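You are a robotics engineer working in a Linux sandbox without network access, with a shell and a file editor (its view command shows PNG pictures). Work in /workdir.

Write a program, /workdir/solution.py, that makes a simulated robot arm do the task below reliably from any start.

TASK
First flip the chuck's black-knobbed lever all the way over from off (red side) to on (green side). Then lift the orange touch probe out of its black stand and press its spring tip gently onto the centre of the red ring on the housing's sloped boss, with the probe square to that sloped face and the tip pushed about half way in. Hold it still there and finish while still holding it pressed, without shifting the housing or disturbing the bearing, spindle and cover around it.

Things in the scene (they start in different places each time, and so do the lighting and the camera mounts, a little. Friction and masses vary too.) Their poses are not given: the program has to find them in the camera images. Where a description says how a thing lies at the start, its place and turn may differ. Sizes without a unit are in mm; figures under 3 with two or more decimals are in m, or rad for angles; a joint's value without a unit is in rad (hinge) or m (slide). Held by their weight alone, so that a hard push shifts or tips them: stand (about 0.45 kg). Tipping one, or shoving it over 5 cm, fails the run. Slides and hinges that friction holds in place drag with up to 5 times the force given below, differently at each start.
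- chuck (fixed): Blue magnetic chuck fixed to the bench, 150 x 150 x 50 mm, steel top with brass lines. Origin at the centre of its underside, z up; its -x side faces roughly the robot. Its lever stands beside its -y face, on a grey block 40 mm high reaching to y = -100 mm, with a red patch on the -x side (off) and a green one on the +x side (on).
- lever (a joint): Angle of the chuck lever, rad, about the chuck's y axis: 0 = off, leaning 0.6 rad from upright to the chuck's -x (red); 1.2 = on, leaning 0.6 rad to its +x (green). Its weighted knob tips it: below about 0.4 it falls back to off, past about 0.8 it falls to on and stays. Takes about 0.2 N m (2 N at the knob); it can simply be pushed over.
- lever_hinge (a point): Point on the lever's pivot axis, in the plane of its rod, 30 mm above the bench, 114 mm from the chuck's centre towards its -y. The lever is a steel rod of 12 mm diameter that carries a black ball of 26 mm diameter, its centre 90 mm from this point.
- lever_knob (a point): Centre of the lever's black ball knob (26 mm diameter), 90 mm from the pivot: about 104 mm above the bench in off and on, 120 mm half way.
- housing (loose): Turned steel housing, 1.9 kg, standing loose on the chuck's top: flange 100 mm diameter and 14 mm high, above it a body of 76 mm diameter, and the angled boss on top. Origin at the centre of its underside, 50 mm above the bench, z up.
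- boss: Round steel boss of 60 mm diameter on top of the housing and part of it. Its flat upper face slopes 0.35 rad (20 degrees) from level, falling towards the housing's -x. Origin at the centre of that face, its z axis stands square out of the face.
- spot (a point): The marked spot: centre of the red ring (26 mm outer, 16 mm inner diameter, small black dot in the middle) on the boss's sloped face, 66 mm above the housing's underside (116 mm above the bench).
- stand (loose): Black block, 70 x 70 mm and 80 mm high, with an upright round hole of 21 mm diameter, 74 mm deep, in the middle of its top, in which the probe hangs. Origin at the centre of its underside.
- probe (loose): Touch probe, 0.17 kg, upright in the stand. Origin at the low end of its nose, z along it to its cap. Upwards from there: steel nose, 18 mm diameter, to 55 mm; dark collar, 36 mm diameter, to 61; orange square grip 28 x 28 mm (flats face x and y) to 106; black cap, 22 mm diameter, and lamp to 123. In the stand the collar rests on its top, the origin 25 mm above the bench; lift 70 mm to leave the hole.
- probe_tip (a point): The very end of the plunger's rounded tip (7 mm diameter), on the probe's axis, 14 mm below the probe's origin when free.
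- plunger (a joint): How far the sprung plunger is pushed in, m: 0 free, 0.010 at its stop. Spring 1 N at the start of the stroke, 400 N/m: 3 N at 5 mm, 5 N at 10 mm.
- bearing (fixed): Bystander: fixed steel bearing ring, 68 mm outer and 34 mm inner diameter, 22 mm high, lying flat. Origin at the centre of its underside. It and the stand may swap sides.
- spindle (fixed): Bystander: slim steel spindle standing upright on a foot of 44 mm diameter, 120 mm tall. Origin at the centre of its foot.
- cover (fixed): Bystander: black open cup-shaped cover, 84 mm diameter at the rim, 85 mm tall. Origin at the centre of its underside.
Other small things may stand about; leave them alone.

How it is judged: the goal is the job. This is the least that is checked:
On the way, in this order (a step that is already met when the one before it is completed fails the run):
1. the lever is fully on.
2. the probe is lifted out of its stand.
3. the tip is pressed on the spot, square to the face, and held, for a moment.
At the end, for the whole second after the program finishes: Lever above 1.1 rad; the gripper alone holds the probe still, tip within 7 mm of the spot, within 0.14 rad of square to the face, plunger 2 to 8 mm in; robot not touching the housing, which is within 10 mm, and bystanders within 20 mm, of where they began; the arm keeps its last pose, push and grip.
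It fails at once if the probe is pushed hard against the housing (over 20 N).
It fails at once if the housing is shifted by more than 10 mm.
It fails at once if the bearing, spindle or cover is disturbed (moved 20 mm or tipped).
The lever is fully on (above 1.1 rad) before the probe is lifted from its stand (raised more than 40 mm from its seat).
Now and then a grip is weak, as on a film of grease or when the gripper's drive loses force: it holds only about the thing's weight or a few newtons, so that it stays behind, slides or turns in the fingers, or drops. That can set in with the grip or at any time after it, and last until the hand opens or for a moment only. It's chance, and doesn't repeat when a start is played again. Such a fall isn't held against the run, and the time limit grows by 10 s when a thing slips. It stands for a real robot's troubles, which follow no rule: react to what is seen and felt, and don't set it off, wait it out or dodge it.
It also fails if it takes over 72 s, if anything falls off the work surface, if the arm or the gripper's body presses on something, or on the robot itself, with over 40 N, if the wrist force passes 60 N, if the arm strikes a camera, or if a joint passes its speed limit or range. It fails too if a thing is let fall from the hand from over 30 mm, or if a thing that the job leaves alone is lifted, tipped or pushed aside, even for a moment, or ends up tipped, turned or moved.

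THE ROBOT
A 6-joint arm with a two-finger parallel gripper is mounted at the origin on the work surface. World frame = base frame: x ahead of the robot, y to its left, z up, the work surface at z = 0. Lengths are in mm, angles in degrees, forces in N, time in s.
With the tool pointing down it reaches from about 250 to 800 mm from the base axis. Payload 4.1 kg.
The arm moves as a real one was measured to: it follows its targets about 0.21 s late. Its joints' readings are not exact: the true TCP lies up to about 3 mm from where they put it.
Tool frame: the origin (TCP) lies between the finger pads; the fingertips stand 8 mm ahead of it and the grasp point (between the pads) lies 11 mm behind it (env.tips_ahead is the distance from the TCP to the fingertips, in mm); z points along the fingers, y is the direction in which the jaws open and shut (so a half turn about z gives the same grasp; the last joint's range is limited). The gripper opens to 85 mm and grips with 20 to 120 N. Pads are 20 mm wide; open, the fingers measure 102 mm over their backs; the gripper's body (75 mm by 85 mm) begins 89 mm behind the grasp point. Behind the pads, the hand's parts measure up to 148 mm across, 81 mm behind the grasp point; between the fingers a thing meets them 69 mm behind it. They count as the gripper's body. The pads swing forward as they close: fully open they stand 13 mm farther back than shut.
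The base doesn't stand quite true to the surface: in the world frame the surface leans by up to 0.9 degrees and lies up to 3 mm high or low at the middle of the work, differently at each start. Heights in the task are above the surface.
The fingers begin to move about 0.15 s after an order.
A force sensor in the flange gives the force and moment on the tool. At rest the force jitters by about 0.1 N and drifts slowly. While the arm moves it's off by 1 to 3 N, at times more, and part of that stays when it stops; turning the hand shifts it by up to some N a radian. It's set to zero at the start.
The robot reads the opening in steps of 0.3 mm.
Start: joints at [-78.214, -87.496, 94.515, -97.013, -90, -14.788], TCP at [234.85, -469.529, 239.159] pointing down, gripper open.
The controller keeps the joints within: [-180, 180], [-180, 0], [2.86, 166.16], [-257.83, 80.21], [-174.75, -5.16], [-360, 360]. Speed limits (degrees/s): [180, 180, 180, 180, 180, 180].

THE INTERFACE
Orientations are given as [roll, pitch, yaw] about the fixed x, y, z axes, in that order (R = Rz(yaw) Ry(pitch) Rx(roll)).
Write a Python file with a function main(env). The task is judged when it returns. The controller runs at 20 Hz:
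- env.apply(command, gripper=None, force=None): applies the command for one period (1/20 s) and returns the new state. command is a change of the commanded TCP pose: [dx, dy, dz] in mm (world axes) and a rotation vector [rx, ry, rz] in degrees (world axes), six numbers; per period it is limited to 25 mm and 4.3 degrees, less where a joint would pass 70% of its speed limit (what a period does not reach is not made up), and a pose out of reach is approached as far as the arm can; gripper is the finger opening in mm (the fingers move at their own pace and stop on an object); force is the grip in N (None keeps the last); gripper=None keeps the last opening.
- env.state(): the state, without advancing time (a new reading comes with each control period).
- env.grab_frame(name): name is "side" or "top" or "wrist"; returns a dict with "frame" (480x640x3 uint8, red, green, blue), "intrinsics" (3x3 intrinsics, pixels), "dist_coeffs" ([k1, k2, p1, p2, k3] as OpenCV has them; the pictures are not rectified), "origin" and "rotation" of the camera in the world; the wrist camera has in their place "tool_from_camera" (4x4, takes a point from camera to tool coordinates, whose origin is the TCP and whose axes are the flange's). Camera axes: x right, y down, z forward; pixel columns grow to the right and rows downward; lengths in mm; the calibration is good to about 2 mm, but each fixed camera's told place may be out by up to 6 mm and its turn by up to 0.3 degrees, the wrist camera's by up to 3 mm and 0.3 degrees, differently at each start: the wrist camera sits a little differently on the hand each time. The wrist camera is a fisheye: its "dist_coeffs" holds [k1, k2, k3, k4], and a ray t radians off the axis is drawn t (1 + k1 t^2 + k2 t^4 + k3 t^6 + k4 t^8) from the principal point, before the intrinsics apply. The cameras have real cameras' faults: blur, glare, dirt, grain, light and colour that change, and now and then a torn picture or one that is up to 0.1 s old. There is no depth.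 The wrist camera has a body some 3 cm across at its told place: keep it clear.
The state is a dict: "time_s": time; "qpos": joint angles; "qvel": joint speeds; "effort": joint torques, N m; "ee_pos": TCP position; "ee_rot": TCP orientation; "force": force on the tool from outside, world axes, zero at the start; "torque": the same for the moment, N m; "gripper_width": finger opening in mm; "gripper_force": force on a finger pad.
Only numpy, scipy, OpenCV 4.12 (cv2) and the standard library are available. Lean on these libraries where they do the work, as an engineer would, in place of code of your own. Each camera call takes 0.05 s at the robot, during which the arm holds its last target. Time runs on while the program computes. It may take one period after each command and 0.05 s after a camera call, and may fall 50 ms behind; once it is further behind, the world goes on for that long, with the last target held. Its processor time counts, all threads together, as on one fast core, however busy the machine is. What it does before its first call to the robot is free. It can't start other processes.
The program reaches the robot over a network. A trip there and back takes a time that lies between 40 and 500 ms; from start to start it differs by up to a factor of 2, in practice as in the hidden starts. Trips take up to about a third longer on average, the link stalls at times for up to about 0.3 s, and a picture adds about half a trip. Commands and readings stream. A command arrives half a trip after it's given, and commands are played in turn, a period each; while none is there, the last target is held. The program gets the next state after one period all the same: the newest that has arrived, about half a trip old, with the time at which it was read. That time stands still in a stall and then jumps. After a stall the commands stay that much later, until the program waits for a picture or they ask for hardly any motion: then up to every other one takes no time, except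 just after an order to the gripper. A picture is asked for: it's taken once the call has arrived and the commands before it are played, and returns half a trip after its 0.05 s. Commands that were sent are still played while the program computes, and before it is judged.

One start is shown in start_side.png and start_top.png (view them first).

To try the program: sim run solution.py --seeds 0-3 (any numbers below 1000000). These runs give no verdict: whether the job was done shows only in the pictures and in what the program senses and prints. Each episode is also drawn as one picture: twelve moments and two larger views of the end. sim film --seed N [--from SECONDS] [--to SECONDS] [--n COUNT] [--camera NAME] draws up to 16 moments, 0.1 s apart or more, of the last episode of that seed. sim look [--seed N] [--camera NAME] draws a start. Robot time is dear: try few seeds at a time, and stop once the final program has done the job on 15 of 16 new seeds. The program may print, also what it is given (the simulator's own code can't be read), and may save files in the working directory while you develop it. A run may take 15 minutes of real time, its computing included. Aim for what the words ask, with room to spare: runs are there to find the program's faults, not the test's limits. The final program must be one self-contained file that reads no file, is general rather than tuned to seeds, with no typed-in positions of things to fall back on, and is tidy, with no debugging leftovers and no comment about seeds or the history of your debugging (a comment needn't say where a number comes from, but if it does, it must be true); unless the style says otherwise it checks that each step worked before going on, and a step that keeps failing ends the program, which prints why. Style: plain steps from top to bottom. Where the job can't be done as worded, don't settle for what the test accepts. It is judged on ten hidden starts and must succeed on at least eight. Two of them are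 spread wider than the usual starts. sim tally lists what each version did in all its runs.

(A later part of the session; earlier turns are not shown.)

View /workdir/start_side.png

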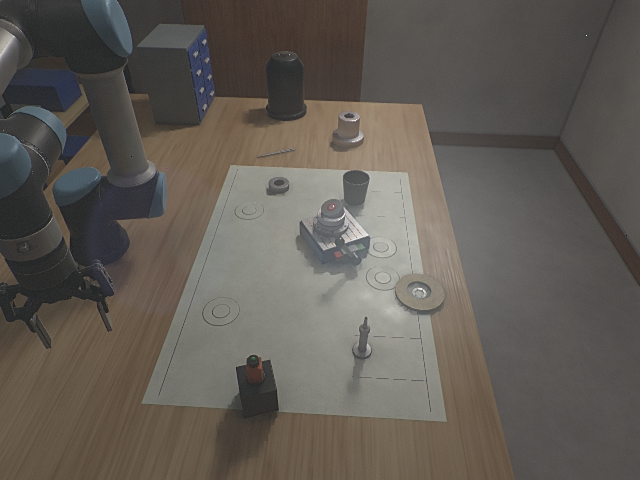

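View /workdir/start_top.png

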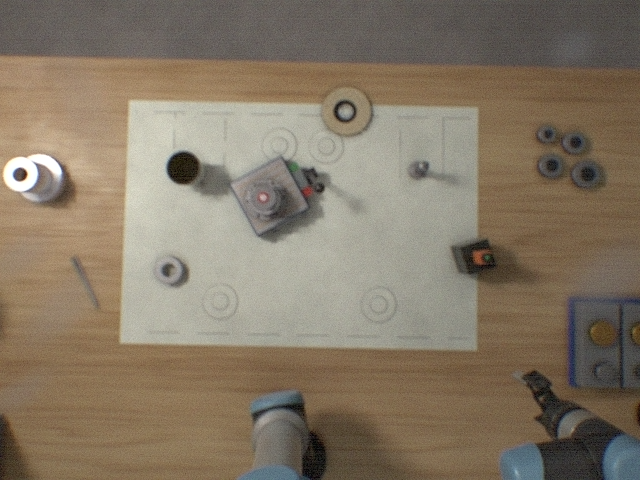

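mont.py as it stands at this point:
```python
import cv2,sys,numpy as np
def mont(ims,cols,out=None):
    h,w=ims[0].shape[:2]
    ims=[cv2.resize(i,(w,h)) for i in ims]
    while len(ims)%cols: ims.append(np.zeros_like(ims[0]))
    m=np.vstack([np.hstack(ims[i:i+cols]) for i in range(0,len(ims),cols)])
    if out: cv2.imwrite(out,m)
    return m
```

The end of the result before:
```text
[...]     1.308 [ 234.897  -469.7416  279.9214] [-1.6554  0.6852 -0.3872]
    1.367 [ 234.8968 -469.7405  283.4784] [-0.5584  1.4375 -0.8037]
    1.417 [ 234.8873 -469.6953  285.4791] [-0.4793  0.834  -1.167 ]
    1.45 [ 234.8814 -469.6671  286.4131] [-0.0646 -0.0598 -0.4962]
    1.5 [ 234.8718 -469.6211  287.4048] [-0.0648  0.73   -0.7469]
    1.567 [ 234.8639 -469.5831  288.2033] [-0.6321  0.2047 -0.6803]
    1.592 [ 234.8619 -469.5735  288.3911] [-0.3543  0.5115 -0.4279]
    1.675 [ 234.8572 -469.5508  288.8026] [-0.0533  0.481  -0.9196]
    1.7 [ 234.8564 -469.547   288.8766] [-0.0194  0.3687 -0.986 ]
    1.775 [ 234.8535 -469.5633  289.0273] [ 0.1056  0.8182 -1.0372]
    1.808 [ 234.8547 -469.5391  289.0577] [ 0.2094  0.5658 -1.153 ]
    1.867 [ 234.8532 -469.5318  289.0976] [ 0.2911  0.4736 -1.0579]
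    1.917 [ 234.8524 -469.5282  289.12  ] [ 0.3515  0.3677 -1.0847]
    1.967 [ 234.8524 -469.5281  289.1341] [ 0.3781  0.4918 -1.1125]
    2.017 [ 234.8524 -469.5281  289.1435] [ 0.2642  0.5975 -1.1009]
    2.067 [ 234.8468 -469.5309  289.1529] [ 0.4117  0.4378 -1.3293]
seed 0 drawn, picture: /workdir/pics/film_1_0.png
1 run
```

```bash
cd /workdir; for s in $(seq 0 15); do sim look --seed $s --camera side >/dev/null; done; python3 -c "
from mont import *
mont([cv2.imread(f'pics/look_{i}.png')[130:480,100:600] for i in range(21,37)],4,'m.png')
c=[(210,180),(195,140),(230,145),(265,160),(255,130),(190,190),(235,130),(245,130),(150,220),(255,190),(210,155),(250,150),(235,200),(165,200),(250,180),(225,205)]
mont([cv2.resize(cv2.imread(f'pics/look_{i+5}.png')[50+y-60:50+y+60,70+x-55:70+x+65],None,fx=4,fy=4,interpolation=cv2.INTER_CUBIC) for i,(x,y) in enumerate(c)],4,'m2.png')"
```

View /workdir/m.png

View /workdir/m2.png

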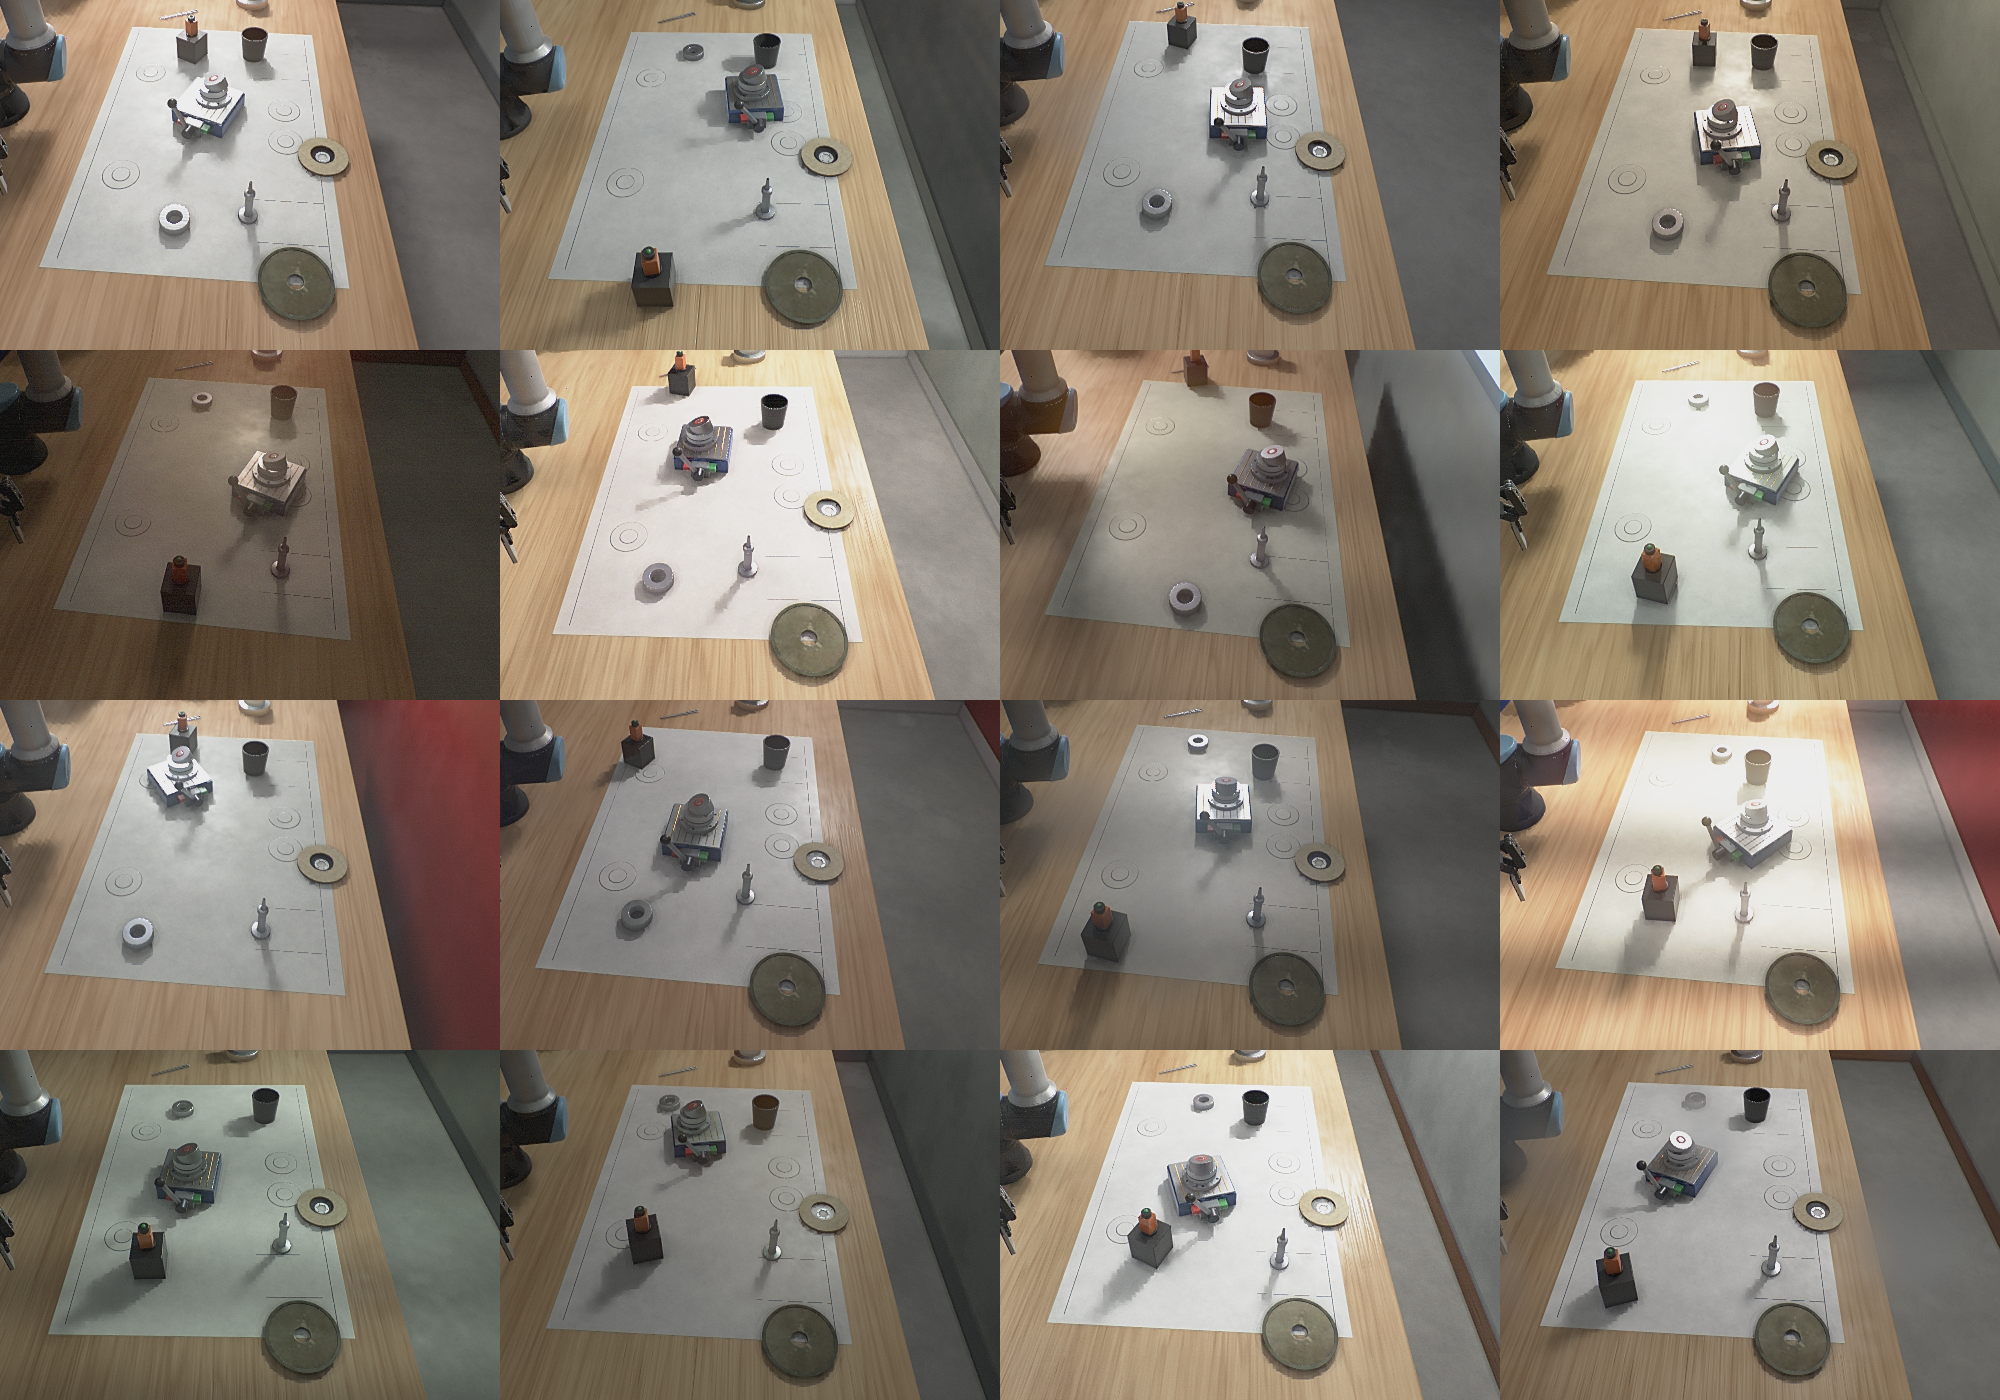

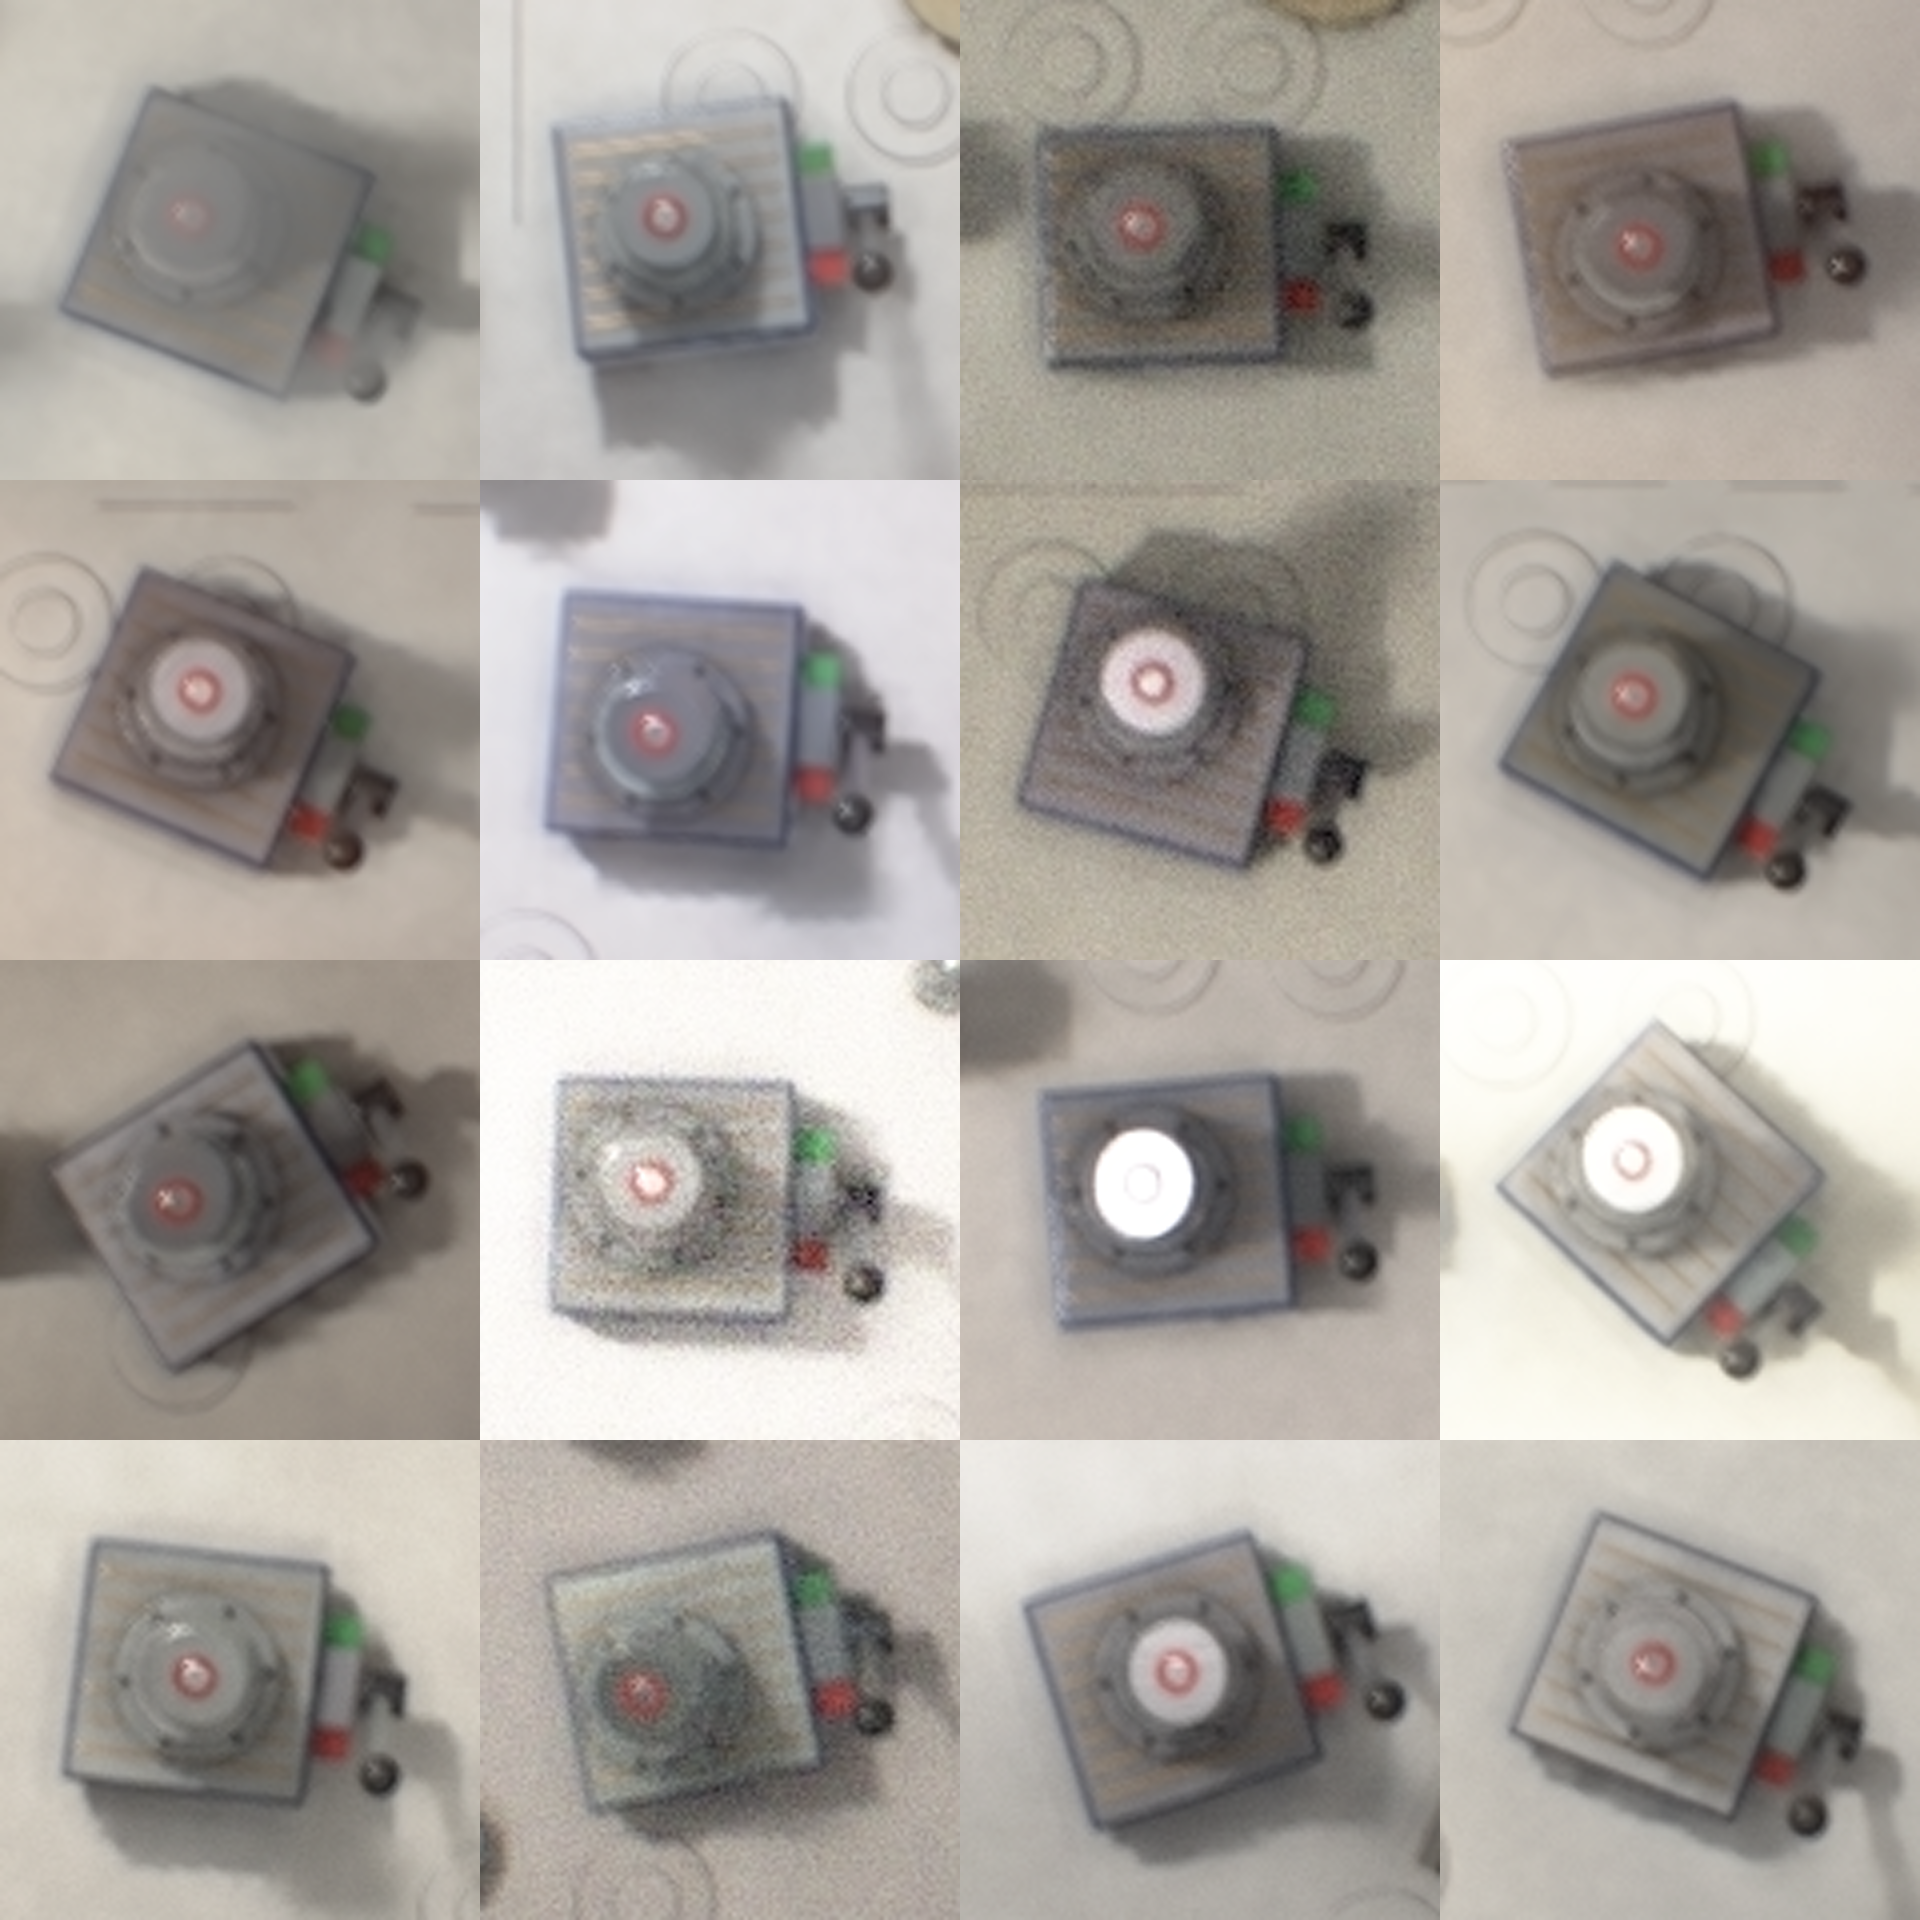

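```bash
cd /workdir; cat > lib0.py <<'E'
import numpy as np, cv2
from scipy.spatial.transform import Rotation as Rot
from scipy.optimize import least_squares
cv2.setNumThreads(1)
def rpy(a): return Rot.from_euler('xyz',a,degrees=True).as_matrix()
def rz(a):
    c,s=np.cos(a),np.sin(a); return np.array([[c,-s,0],[s,c,0],[0,0,1.]])
def ry(a):
    c,s=np.cos(a),np.sin(a); return np.array([[c,0,s],[0,1,0],[-s,0,c]])
def down(yaw): return rz(yaw)@np.diag([1.,-1,-1])
class View:
    def __init__(s,shot,state=None):
        s.img=shot['frame']; s.K=np.array(shot['intrinsics'],float); s.k=np.array(shot['dist_coeffs'],float)
        s.fish='tool_from_camera' in shot
        if s.fish:
            s.T=np.array(shot['tool_from_camera']); s.Rt=rpy(state['ee_rot']); s.pt=np.array(state['ee_pos'])
            s.R=s.Rt@s.T[:3,:3]; s.o=s.pt+s.Rt@s.T[:3,3]
        else:
            s.R=rpy(shot['rotation']); s.o=np.array(shot['origin'],float)
    def project(s,P):
        P=np.asarray(P,float); c=(P-s.o)@s.R; x,y,z=c[...,0],c[...,1],c[...,2]; k=s.k
        if s.fish:
            r=np.hypot(x,y)+1e-9; t=np.arctan2(r,z); t2=t*t
            g=t*(1+t2*(k[0]+t2*(k[1]+t2*(k[2]+t2*k[3]))))/r; u,v=x*g,y*g
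        else:
            x=x/z;y=y/z; r2=x*x+y*y; g=1+r2*(k[0]+r2*(k[1]+r2*k[4]))
            u=x*g+2*k[2]*x*y+k[3]*(r2+2*x*x); v=y*g+k[2]*(r2+2*y*y)+2*k[3]*x*y
        return np.stack([s.K[0,0]*u+s.K[0,2],s.K[1,1]*v+s.K[1,2]],-1)
STEP=4.
GX,GY=np.meshgrid(np.arange(150,860,STEP),np.arange(-620,620,STEP),indexing='ij')
def plan(v,z):
    uv=v.project(np.dstack([GX,GY,np.full_like(GX,z)])).astype(np.float32)
    im=cv2.remap(cv2.GaussianBlur(v.img.astype(np.float32),(0,0),.8),uv[...,0],uv[...,1],cv2.INTER_LINEAR,borderMode=cv2.BORDER_REPLICATE)
    return im/np.median(im[45:135,80:230].reshape(-1,3),0)
def blur(a,mm): return cv2.GaussianBlur(a,(0,0),mm/STEP)
def at(m,P):
    i=np.clip(np.rint((P[...,0]-GX[0,0])/STEP).astype(int),0,m.shape[0]-1); j=np.clip(np.rint((P[...,1]-GY[0,0])/STEP).astype(int),0,m.shape[1]-1)
    return m[i,j]
def spot(a,s=5,b=16): return blur(a,s)-blur(a,b)
def find_chuck(views):
    green=red=0
    for v in views:
        r,g,b=cv2.split(plan(v,40))
        green=green+np.clip(spot(g-np.maximum(r,b)),-.05,.1); red=red+np.clip(spot(r-np.maximum(g,b)),-.05,.1)
    r,g,b=cv2.split(plan(views[0],50)); blue=spot(b-(r+g)/2,2,10)
    grey=cv2.split(plan(views[0],104))[1]; dark=-spot(grey,6,20)
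    ii=np.argsort(green.ravel())[-300:]
    G=np.stack([GX.ravel()[ii],GY.ravel()[ii]],-1)
    t=np.linspace(-65,65,8); e=np.full(8,73.)
    rim=np.concatenate([np.c_[t,e],np.c_[t,-e],np.c_[e,t],np.c_[-e,t]])
    best=(-9,)
    for a in np.radians(np.arange(-100,100,2.)):
        R=rz(a)[:2,:2]; C=G-R@[37,-88]
        gs=at(green,G); rs=at(red,C+R@[-37,-88])
        sc=gs+rs+np.minimum(gs,rs)+4*at(blue,C[:,None]+rim@R.T).mean(1)+.3*at(dark,C+R@[-51,-114])
        i=sc.argmax()
        if sc[i]>best[0]: best=(sc[i],C[i],a)
    return best
def find_stand(views):
    sc=0
    for v in views:
        r,g,b=cv2.split(plan(v,112)); orange=spot((r-(g+b)/2)/(r+g+b+.5),8,28)
        lum=np.log(plan(v,60).mean(2)+.1)
        dark=cv2.blur(lum,(35,35))-cv2.blur(lum,(15,15))
        sc=sc+np.sqrt(np.clip(orange,0,None)*np.clip(dark,0,None))
    i=np.unravel_index(sc.argmax(),sc.shape); s2=sc.copy(); s2[np.hypot(GX-GX[i],GY-GY[i])<60]=0
    return sc[i],np.array([GX[i],GY[i]]),s2.max()
class Arm:
    def __init__(s,env):
        s.env=env; s.s=env.state(); s.sync()
    def sync(s): s.p=np.array(s.s['ee_pos']); s.R=rpy(s.s['ee_rot'])
    def step(s,p=None,R=None,**k):
        p=s.p if p is None else p; R=s.R if R is None else R
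        s.s=s.env.apply(np.r_[p-s.p,Rot.from_matrix(R@s.R.T).as_rotvec(degrees=True)],**k); s.p,s.R=np.array(p,float),R
    def move(s,p,R=None,speed=400,**k):
        R=s.R if R is None else R; p0,R0=s.p,s.R; p=np.array(p,float)
        w=Rot.from_matrix(R@R0.T).as_rotvec()
        T=max(np.linalg.norm(p-p0)/speed,np.degrees(np.linalg.norm(w))/80)
        n=max(1,int(np.ceil(T*20))); u=np.cumsum(np.convolve(np.ones(n)/n,np.ones(5)/5))
        for a in u: s.step(p0+a*(p-p0),Rot.from_rotvec(a*w).as_matrix()@R0,**k)
    def settle(s):
        for i in range(30):
            s.step()
            if np.linalg.norm(s.s['ee_pos']-s.p)<.5 and np.abs(s.s['qvel']).max()<.4: break
        return i
E
cat > t0.py <<'E'
from lib0 import *; from mont import *; import pickle,time
d=pickle.load(open('data/p0_0.pkl','rb')); out=[]
for i in range(16):
    sh=dict(d['top']); sh['frame']=cv2.imread(f'pics/look_{i+5}.png')[...,::-1].copy(); v=View(sh)
    t=time.time(); c=find_chuck([v]); s=find_stand([v]); print(i,np.round(c[0],2),c[1].round(),np.degrees(c[2]).round(),np.round(s[0],3),s[1],np.round(s[2],3),round(time.time()-t,2))
    im=sh['frame'][...,::-1].copy()
    P=np.array([[75,75,50],[75,-75,50],[-75,-75,50],[-75,75,50]])@rz(c[2]).T+np.r_[c[1],0]
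    cv2.polylines(im,[v.project(P).round().astype(int)],True,(0,255,0)); cv2.circle(im,v.project(np.r_[s[1],112]).round().astype(int),8,(255,0,0))
    out.append(im[50:400,70:570])
mont(out,4,'m.png')
E
python3 t0.py
```

View /workdir/m.png

```text
0 0.27 [79. 28.] 84.0 0.192 [502. 292.] 0.106 0.06
1 0.45 [684.  84.] 6.0 0.178 [ 502. -452.] 0.149 0.06
2 0.42 [661.   0.] 0.0 0.242 [482. 332.] 0.135 0.06
3 0.36 [628. -90.] 12.0 0.168 [554. 244.] 0.163 0.06
4 0.36 [704. -65.] -24.0 0.259 [742. 260.] 0.203 0.06
5 0.45 [555.  98.] -4.0 0.168 [458. 416.] 0.126 0.06
6 0.43 [699. -17.] -16.0 0.197 [462. 460.] 0.145 0.05
7 0.44 [702. -49.] -30.0 0.206 [ 462. -376.] 0.182 0.06
8 0.4 [474. 180.] 34.0 0.27 [710. 276.] 0.211 0.06
9 0.44 [556. -59.] -2.0 0.217 [342. 240.] 0.104 0.05
10 0.42 [639.  41.] 4.0 0.184 [ 430. -360.] 0.139 0.05
11 0.32 [668. -64.] -46.0 0.123 [ 470. -288.] 0.093 0.05
12 0.42 [534. -13.] -6.0 0.202 [ 462. -272.] 0.176 0.05
13 0.43 [536. 154.] 12.0 0.151 [ 454. -244.] 0.131 0.06
14 0.44 [576. -60.] 18.0 0.185 [ 482. -252.] 0.121 0.06
15 0.4 [525.  -1.] -22.0 0.21 [ 426. -364.] 0.134 0.06
```

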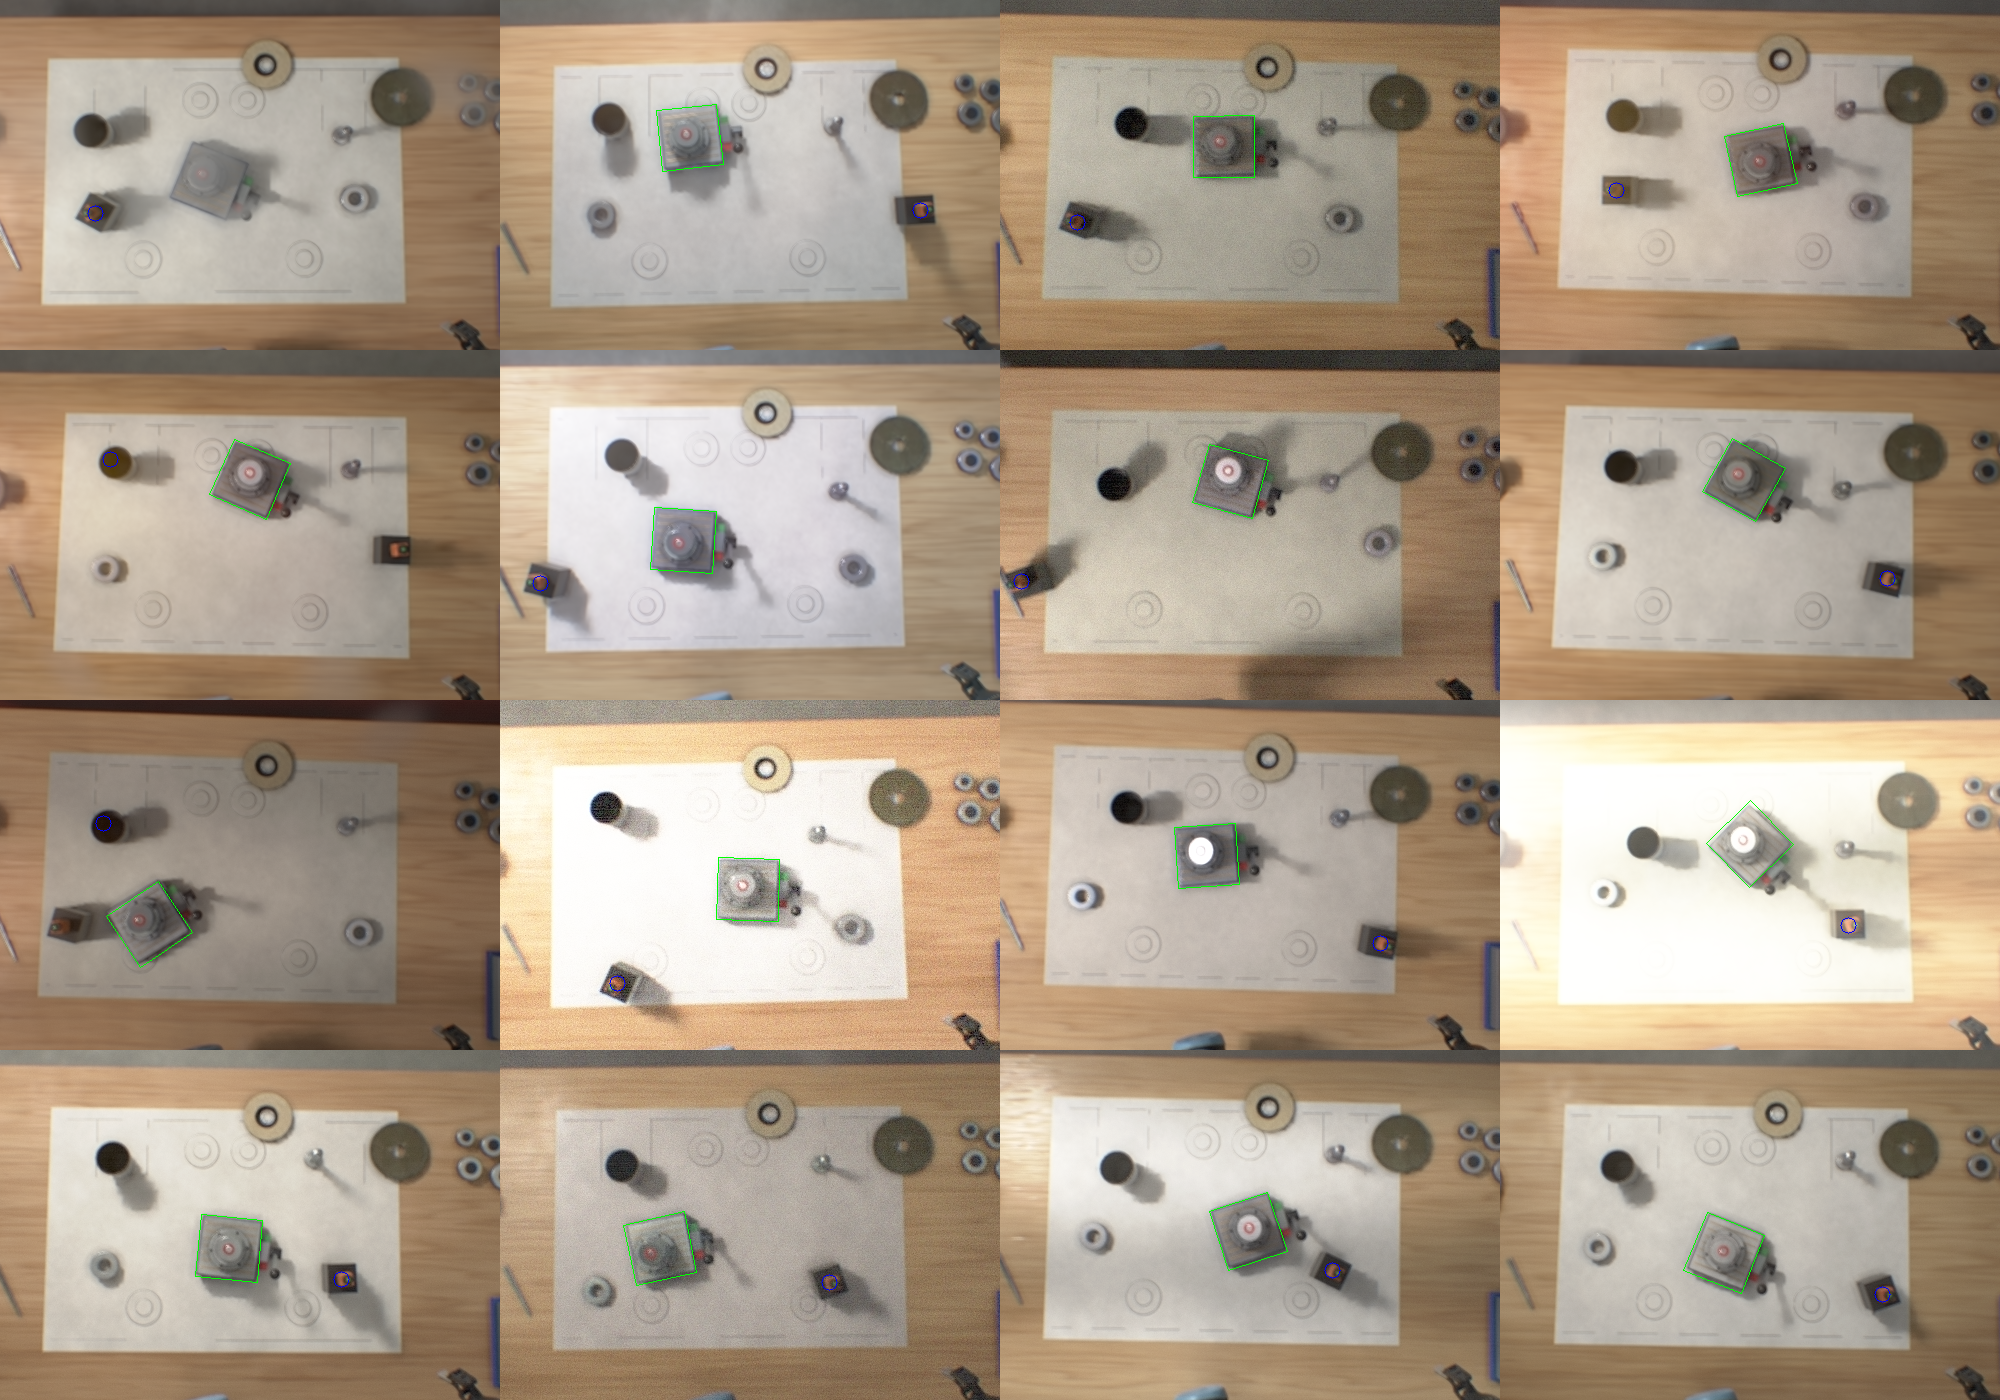

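```bash
cd /workdir; python3 - <<'E'
s=open('lib0.py').read()
s=s.replace("orange=spot((r-(g+b)/2)/(r+g+b+.5),8,28)","orange=spot(r-g-.3*np.abs(g-b),7,24)")
s=s.replace("    ii=np.argsort(green","    green[np.hypot(GX,GY)<280]=0\n    ii=np.argsort(green")
open('lib0.py','w').write(s)
E
python3 t0.py
cat > main1.py <<'E'
import pickle,os
def main(env):
    np.set_printoptions(precision=1,suppress=True,linewidth=150)
    log=[]; a=Arm(env)
    def look(n,tag):
        sh=env.grab_frame(n); st=env.state(); log.append((tag,n,sh,st)); return View(sh,st)
    vs=[look('top','start'),look('side','start')]
    c=find_chuck(vs); s=find_stand(vs); print(c,s)
    C=np.r_[c[1],0]; S=np.r_[s[1],0]
    a.move(a.p+[0,0,20],gripper=60)
    def aim(target,yaw,tilt,dist,off,tag):
        R=down(yaw)@ry(np.radians(tilt))
        a.move(target-R@[off,0,dist],R); i=a.settle(); look('wrist',tag); print(tag,i,a.s['time_s'],a.s['qpos'],a.s['force'])
    sp=C+[0,0,116]
    a.move(sp+[-60,-100,130],down(-1.))
    aim(sp,np.radians(-90),-20,70,30,'boss')
    aim(sp,np.radians(0),-20,70,30,'boss')
    aim(sp,np.radians(0),0,60,60,'boss')
    aim(sp,np.radians(90),-20,70,30,'boss')
    aim(sp,np.radians(170),-20,70,30,'boss')
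    a.move(sp+[-50,0,130],down(1.))
    a.move(sp+[-50,0,130],down(0.))
    g=S+[0,0,110]
    a.move(g+[0,0,130],down(0))
    aim(g,0,0,75,10,'stand')
    aim(g,np.pi/2,0,75,10,'stand')
    aim(g,np.pi/2,0,75,90,'stand')
    pickle.dump(log,open('data/d1_%d_%d.pkl'%tuple(c[1]),'wb'))
E
cat lib0.py main1.py > p1.py; sim run p1.py --seeds 0,4,10
```

```text
0 0.25 [577.  35.] -20.0 0.194 [498. 296.] 0.099 0.06
1 0.45 [684.  84.] 6.0 0.228 [ 502. -452.] 0.191 0.06
2 0.42 [661.   0.] 0.0 0.263 [482. 336.] 0.175 0.06
3 0.36 [628. -90.] 12.0 0.167 [554. 244.] 0.14 0.06
4 0.36 [704. -65.] -24.0 0.265 [ 526. -396.] 0.186 0.06
5 0.45 [555.  98.] -4.0 0.212 [462. 420.] 0.178 0.06
6 0.43 [699. -17.] -16.0 0.21 [458. 460.] 0.208 0.06
7 0.44 [702. -49.] -30.0 0.243 [ 462. -376.] 0.203 0.06
8 0.4 [474. 180.] 34.0 0.225 [474. 364.] 0.204 0.06
9 0.44 [556. -59.] -2.0 0.252 [342. 240.] 0.139 0.06
10 0.42 [639.  41.] 4.0 0.244 [ 430. -360.] 0.192 0.06
11 0.32 [668. -64.] -46.0 0.168 [ 470. -288.] 0.137 0.06
12 0.42 [534. -13.] -6.0 0.232 [ 462. -268.] 0.163 0.06
13 0.43 [536. 154.] 12.0 0.203 [522.  52.] 0.187 0.06
14 0.44 [576. -60.] 18.0 0.219 [ 482. -248.] 0.169 0.06
15 0.4 [525.  -1.] -22.0 0.249 [ 430. -364.] 0.182 0.06
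seed 0: ran (22.08 s, 0.07 s of it while the program computed)
  peaks (forces smoothed over 0.04 s; joint_speed as a share of its limit): {'wrist_N': 1.59, 'joint_speed': 0.48}
  printed:
    (np.float32(0.35719755), array([576.7,  35.5]), np.float64(-0.3839724354387525)) (np.float32(0.330046), array([498., 292.]), np.float32(0.1441539))
    boss 14 3.65 [-19.6 -78.6  92.3 -96.8 -71.2  69.2] [ 1.7 -1.2  1.4]
    boss 14 5.9667 [ -8.4 -65.1  71.  -76.1 -92.9  -7.9] [-6.3 -2.6  1.7]
    boss 15 7.5 [ -11.1  -86.7  103.1 -106.4  -90.   -11.1] [-5.7 -2.7 -0.3]
    boss 15 9.8833 [  -0.   -76.6   91.7 -105.1 -110.   -90. ] [ -5.9 -12.2   1.6]
    boss 14 12.0833 [  -9.9  -89.1  111.3 -132.1  -90.1 -179.8] [  3.2 -11.2   1.3]
    stand 13 16.8 [  17.3  -80.2   94.3 -104.2  -90.    17.3] [-6.6 -2.  -0.2]
    stand 15 19.175 [  16.   -79.7   93.8 -104.1  -90.   -74. ] [ -5.2 -11.3  -0.3]
    stand 13 20.5083 [   7.7  -84.4   99.2 -104.8  -90.   -82.3] [ -4.8 -11.3  -0.5]
seed 4: ran (27.36 s, 0.08 s of it while the program computed)
  peaks (forces smoothed over 0.04 s; joint_speed as a share of its limit): {'wrist_N': 1.55, 'joint_speed': 0.58}
  printed:
    (np.float32(0.48170495), array([708. , -44.6]), np.float64(-0.4188790204786391)) (np.float32(0.44698328), array([ 534., -388.]), np.float32(0.18836805))
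    boss 15 3.8333 [-22.1 -58.7  64.3 -87.8 -71.5  66.6] [-0.2  1.4  0.2]
    boss 14 6.325 [-12.7 -42.2  33.5 -61.7 -94.3 -11.9] [ 4.4 -1.5 -0.3]
    boss 29 8.5333 [-15.4 -66.2  76.4 -97.7 -90.6 -15.3] [ 4.7 -0.6 -0.5]
    boss 29 11.625 [  -5.5  -59.    67.7 -100.9 -112.4  -95.9] [ 5.6  3.6 -0.5]
    boss 29 14.6583 [ -15.2  -72.    91.9 -132.3  -88.  -184.8] [ 2.9  5.7 -0.3]
    stand 29 20.525 [-47.  -66.6  75.8 -97.4 -91.8 -47. ] [ 3.7 -0.4  0.4]
    stand 29 23.6083 [ -47.   -67.1   77.4 -102.1  -91.7 -137. ] [ 6.1  2.8 -0. ]
    stand 29 25.775 [ -51.4  -60.    66.9  -98.8  -91.6 -141.5] [ 6.2  3.1 -0.1]
seed 10: ran (23.57 s, 0.07 s of it while the program computed)
  peaks (forces smoothed over 0.04 s; joint_speed as a share of its limit): {'wrist_N': 1.7, 'joint_speed': 0.47}
  printed:
    (np.float32(0.5667848), array([611. ,  41.2]), np.float64(0.06981317007977318)) (np.float32(0.39403147), array([ 410., -380.]), np.float32(0.22826916))
    boss 16 3.8167 [-18.  -74.   86.7 -96.3 -71.   70.9] [0.5 0.2 1.1]
    boss 19 6.4083 [ -7.5 -60.   63.3 -73.5 -92.6  -7.1] [-0.2 -1.6  0.5]
    boss 16 8.0 [  -9.8  -82.    97.9 -105.9  -90.    -9.8] [ 0.7 -2.2 -0.1]
    boss 14 10.3417 [   0.5  -72.    85.6 -103.4 -110.   -89.4] [ 2.4 -1.6  0.1]
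    boss 19 12.8167 [  -8.5  -84.4  106.2 -131.8  -90.5 -178.6] [3.3 0.8 0.6]
    stand 14 18.175 [ -57.6  -82.5   97.  -104.6  -90.   -57.6] [-0.  -2.3  0.2]
    stand 15 20.5917 [ -57.3  -80.5   94.8 -104.3  -90.  -147.2] [ 2.6 -1.4  0.4]
    stand 13 21.9667 [ -61.3  -72.8   85.1 -102.3  -90.  -151.3] [ 3.1 -1.6 -0.4]
seed 0 drawn, picture: /workdir/pics/film_4_0.png
seed 4 drawn, picture: /workdir/pics/film_4_4.png
seed 10 drawn, picture: /workdir/pics/film_4_10.png
3 run
```

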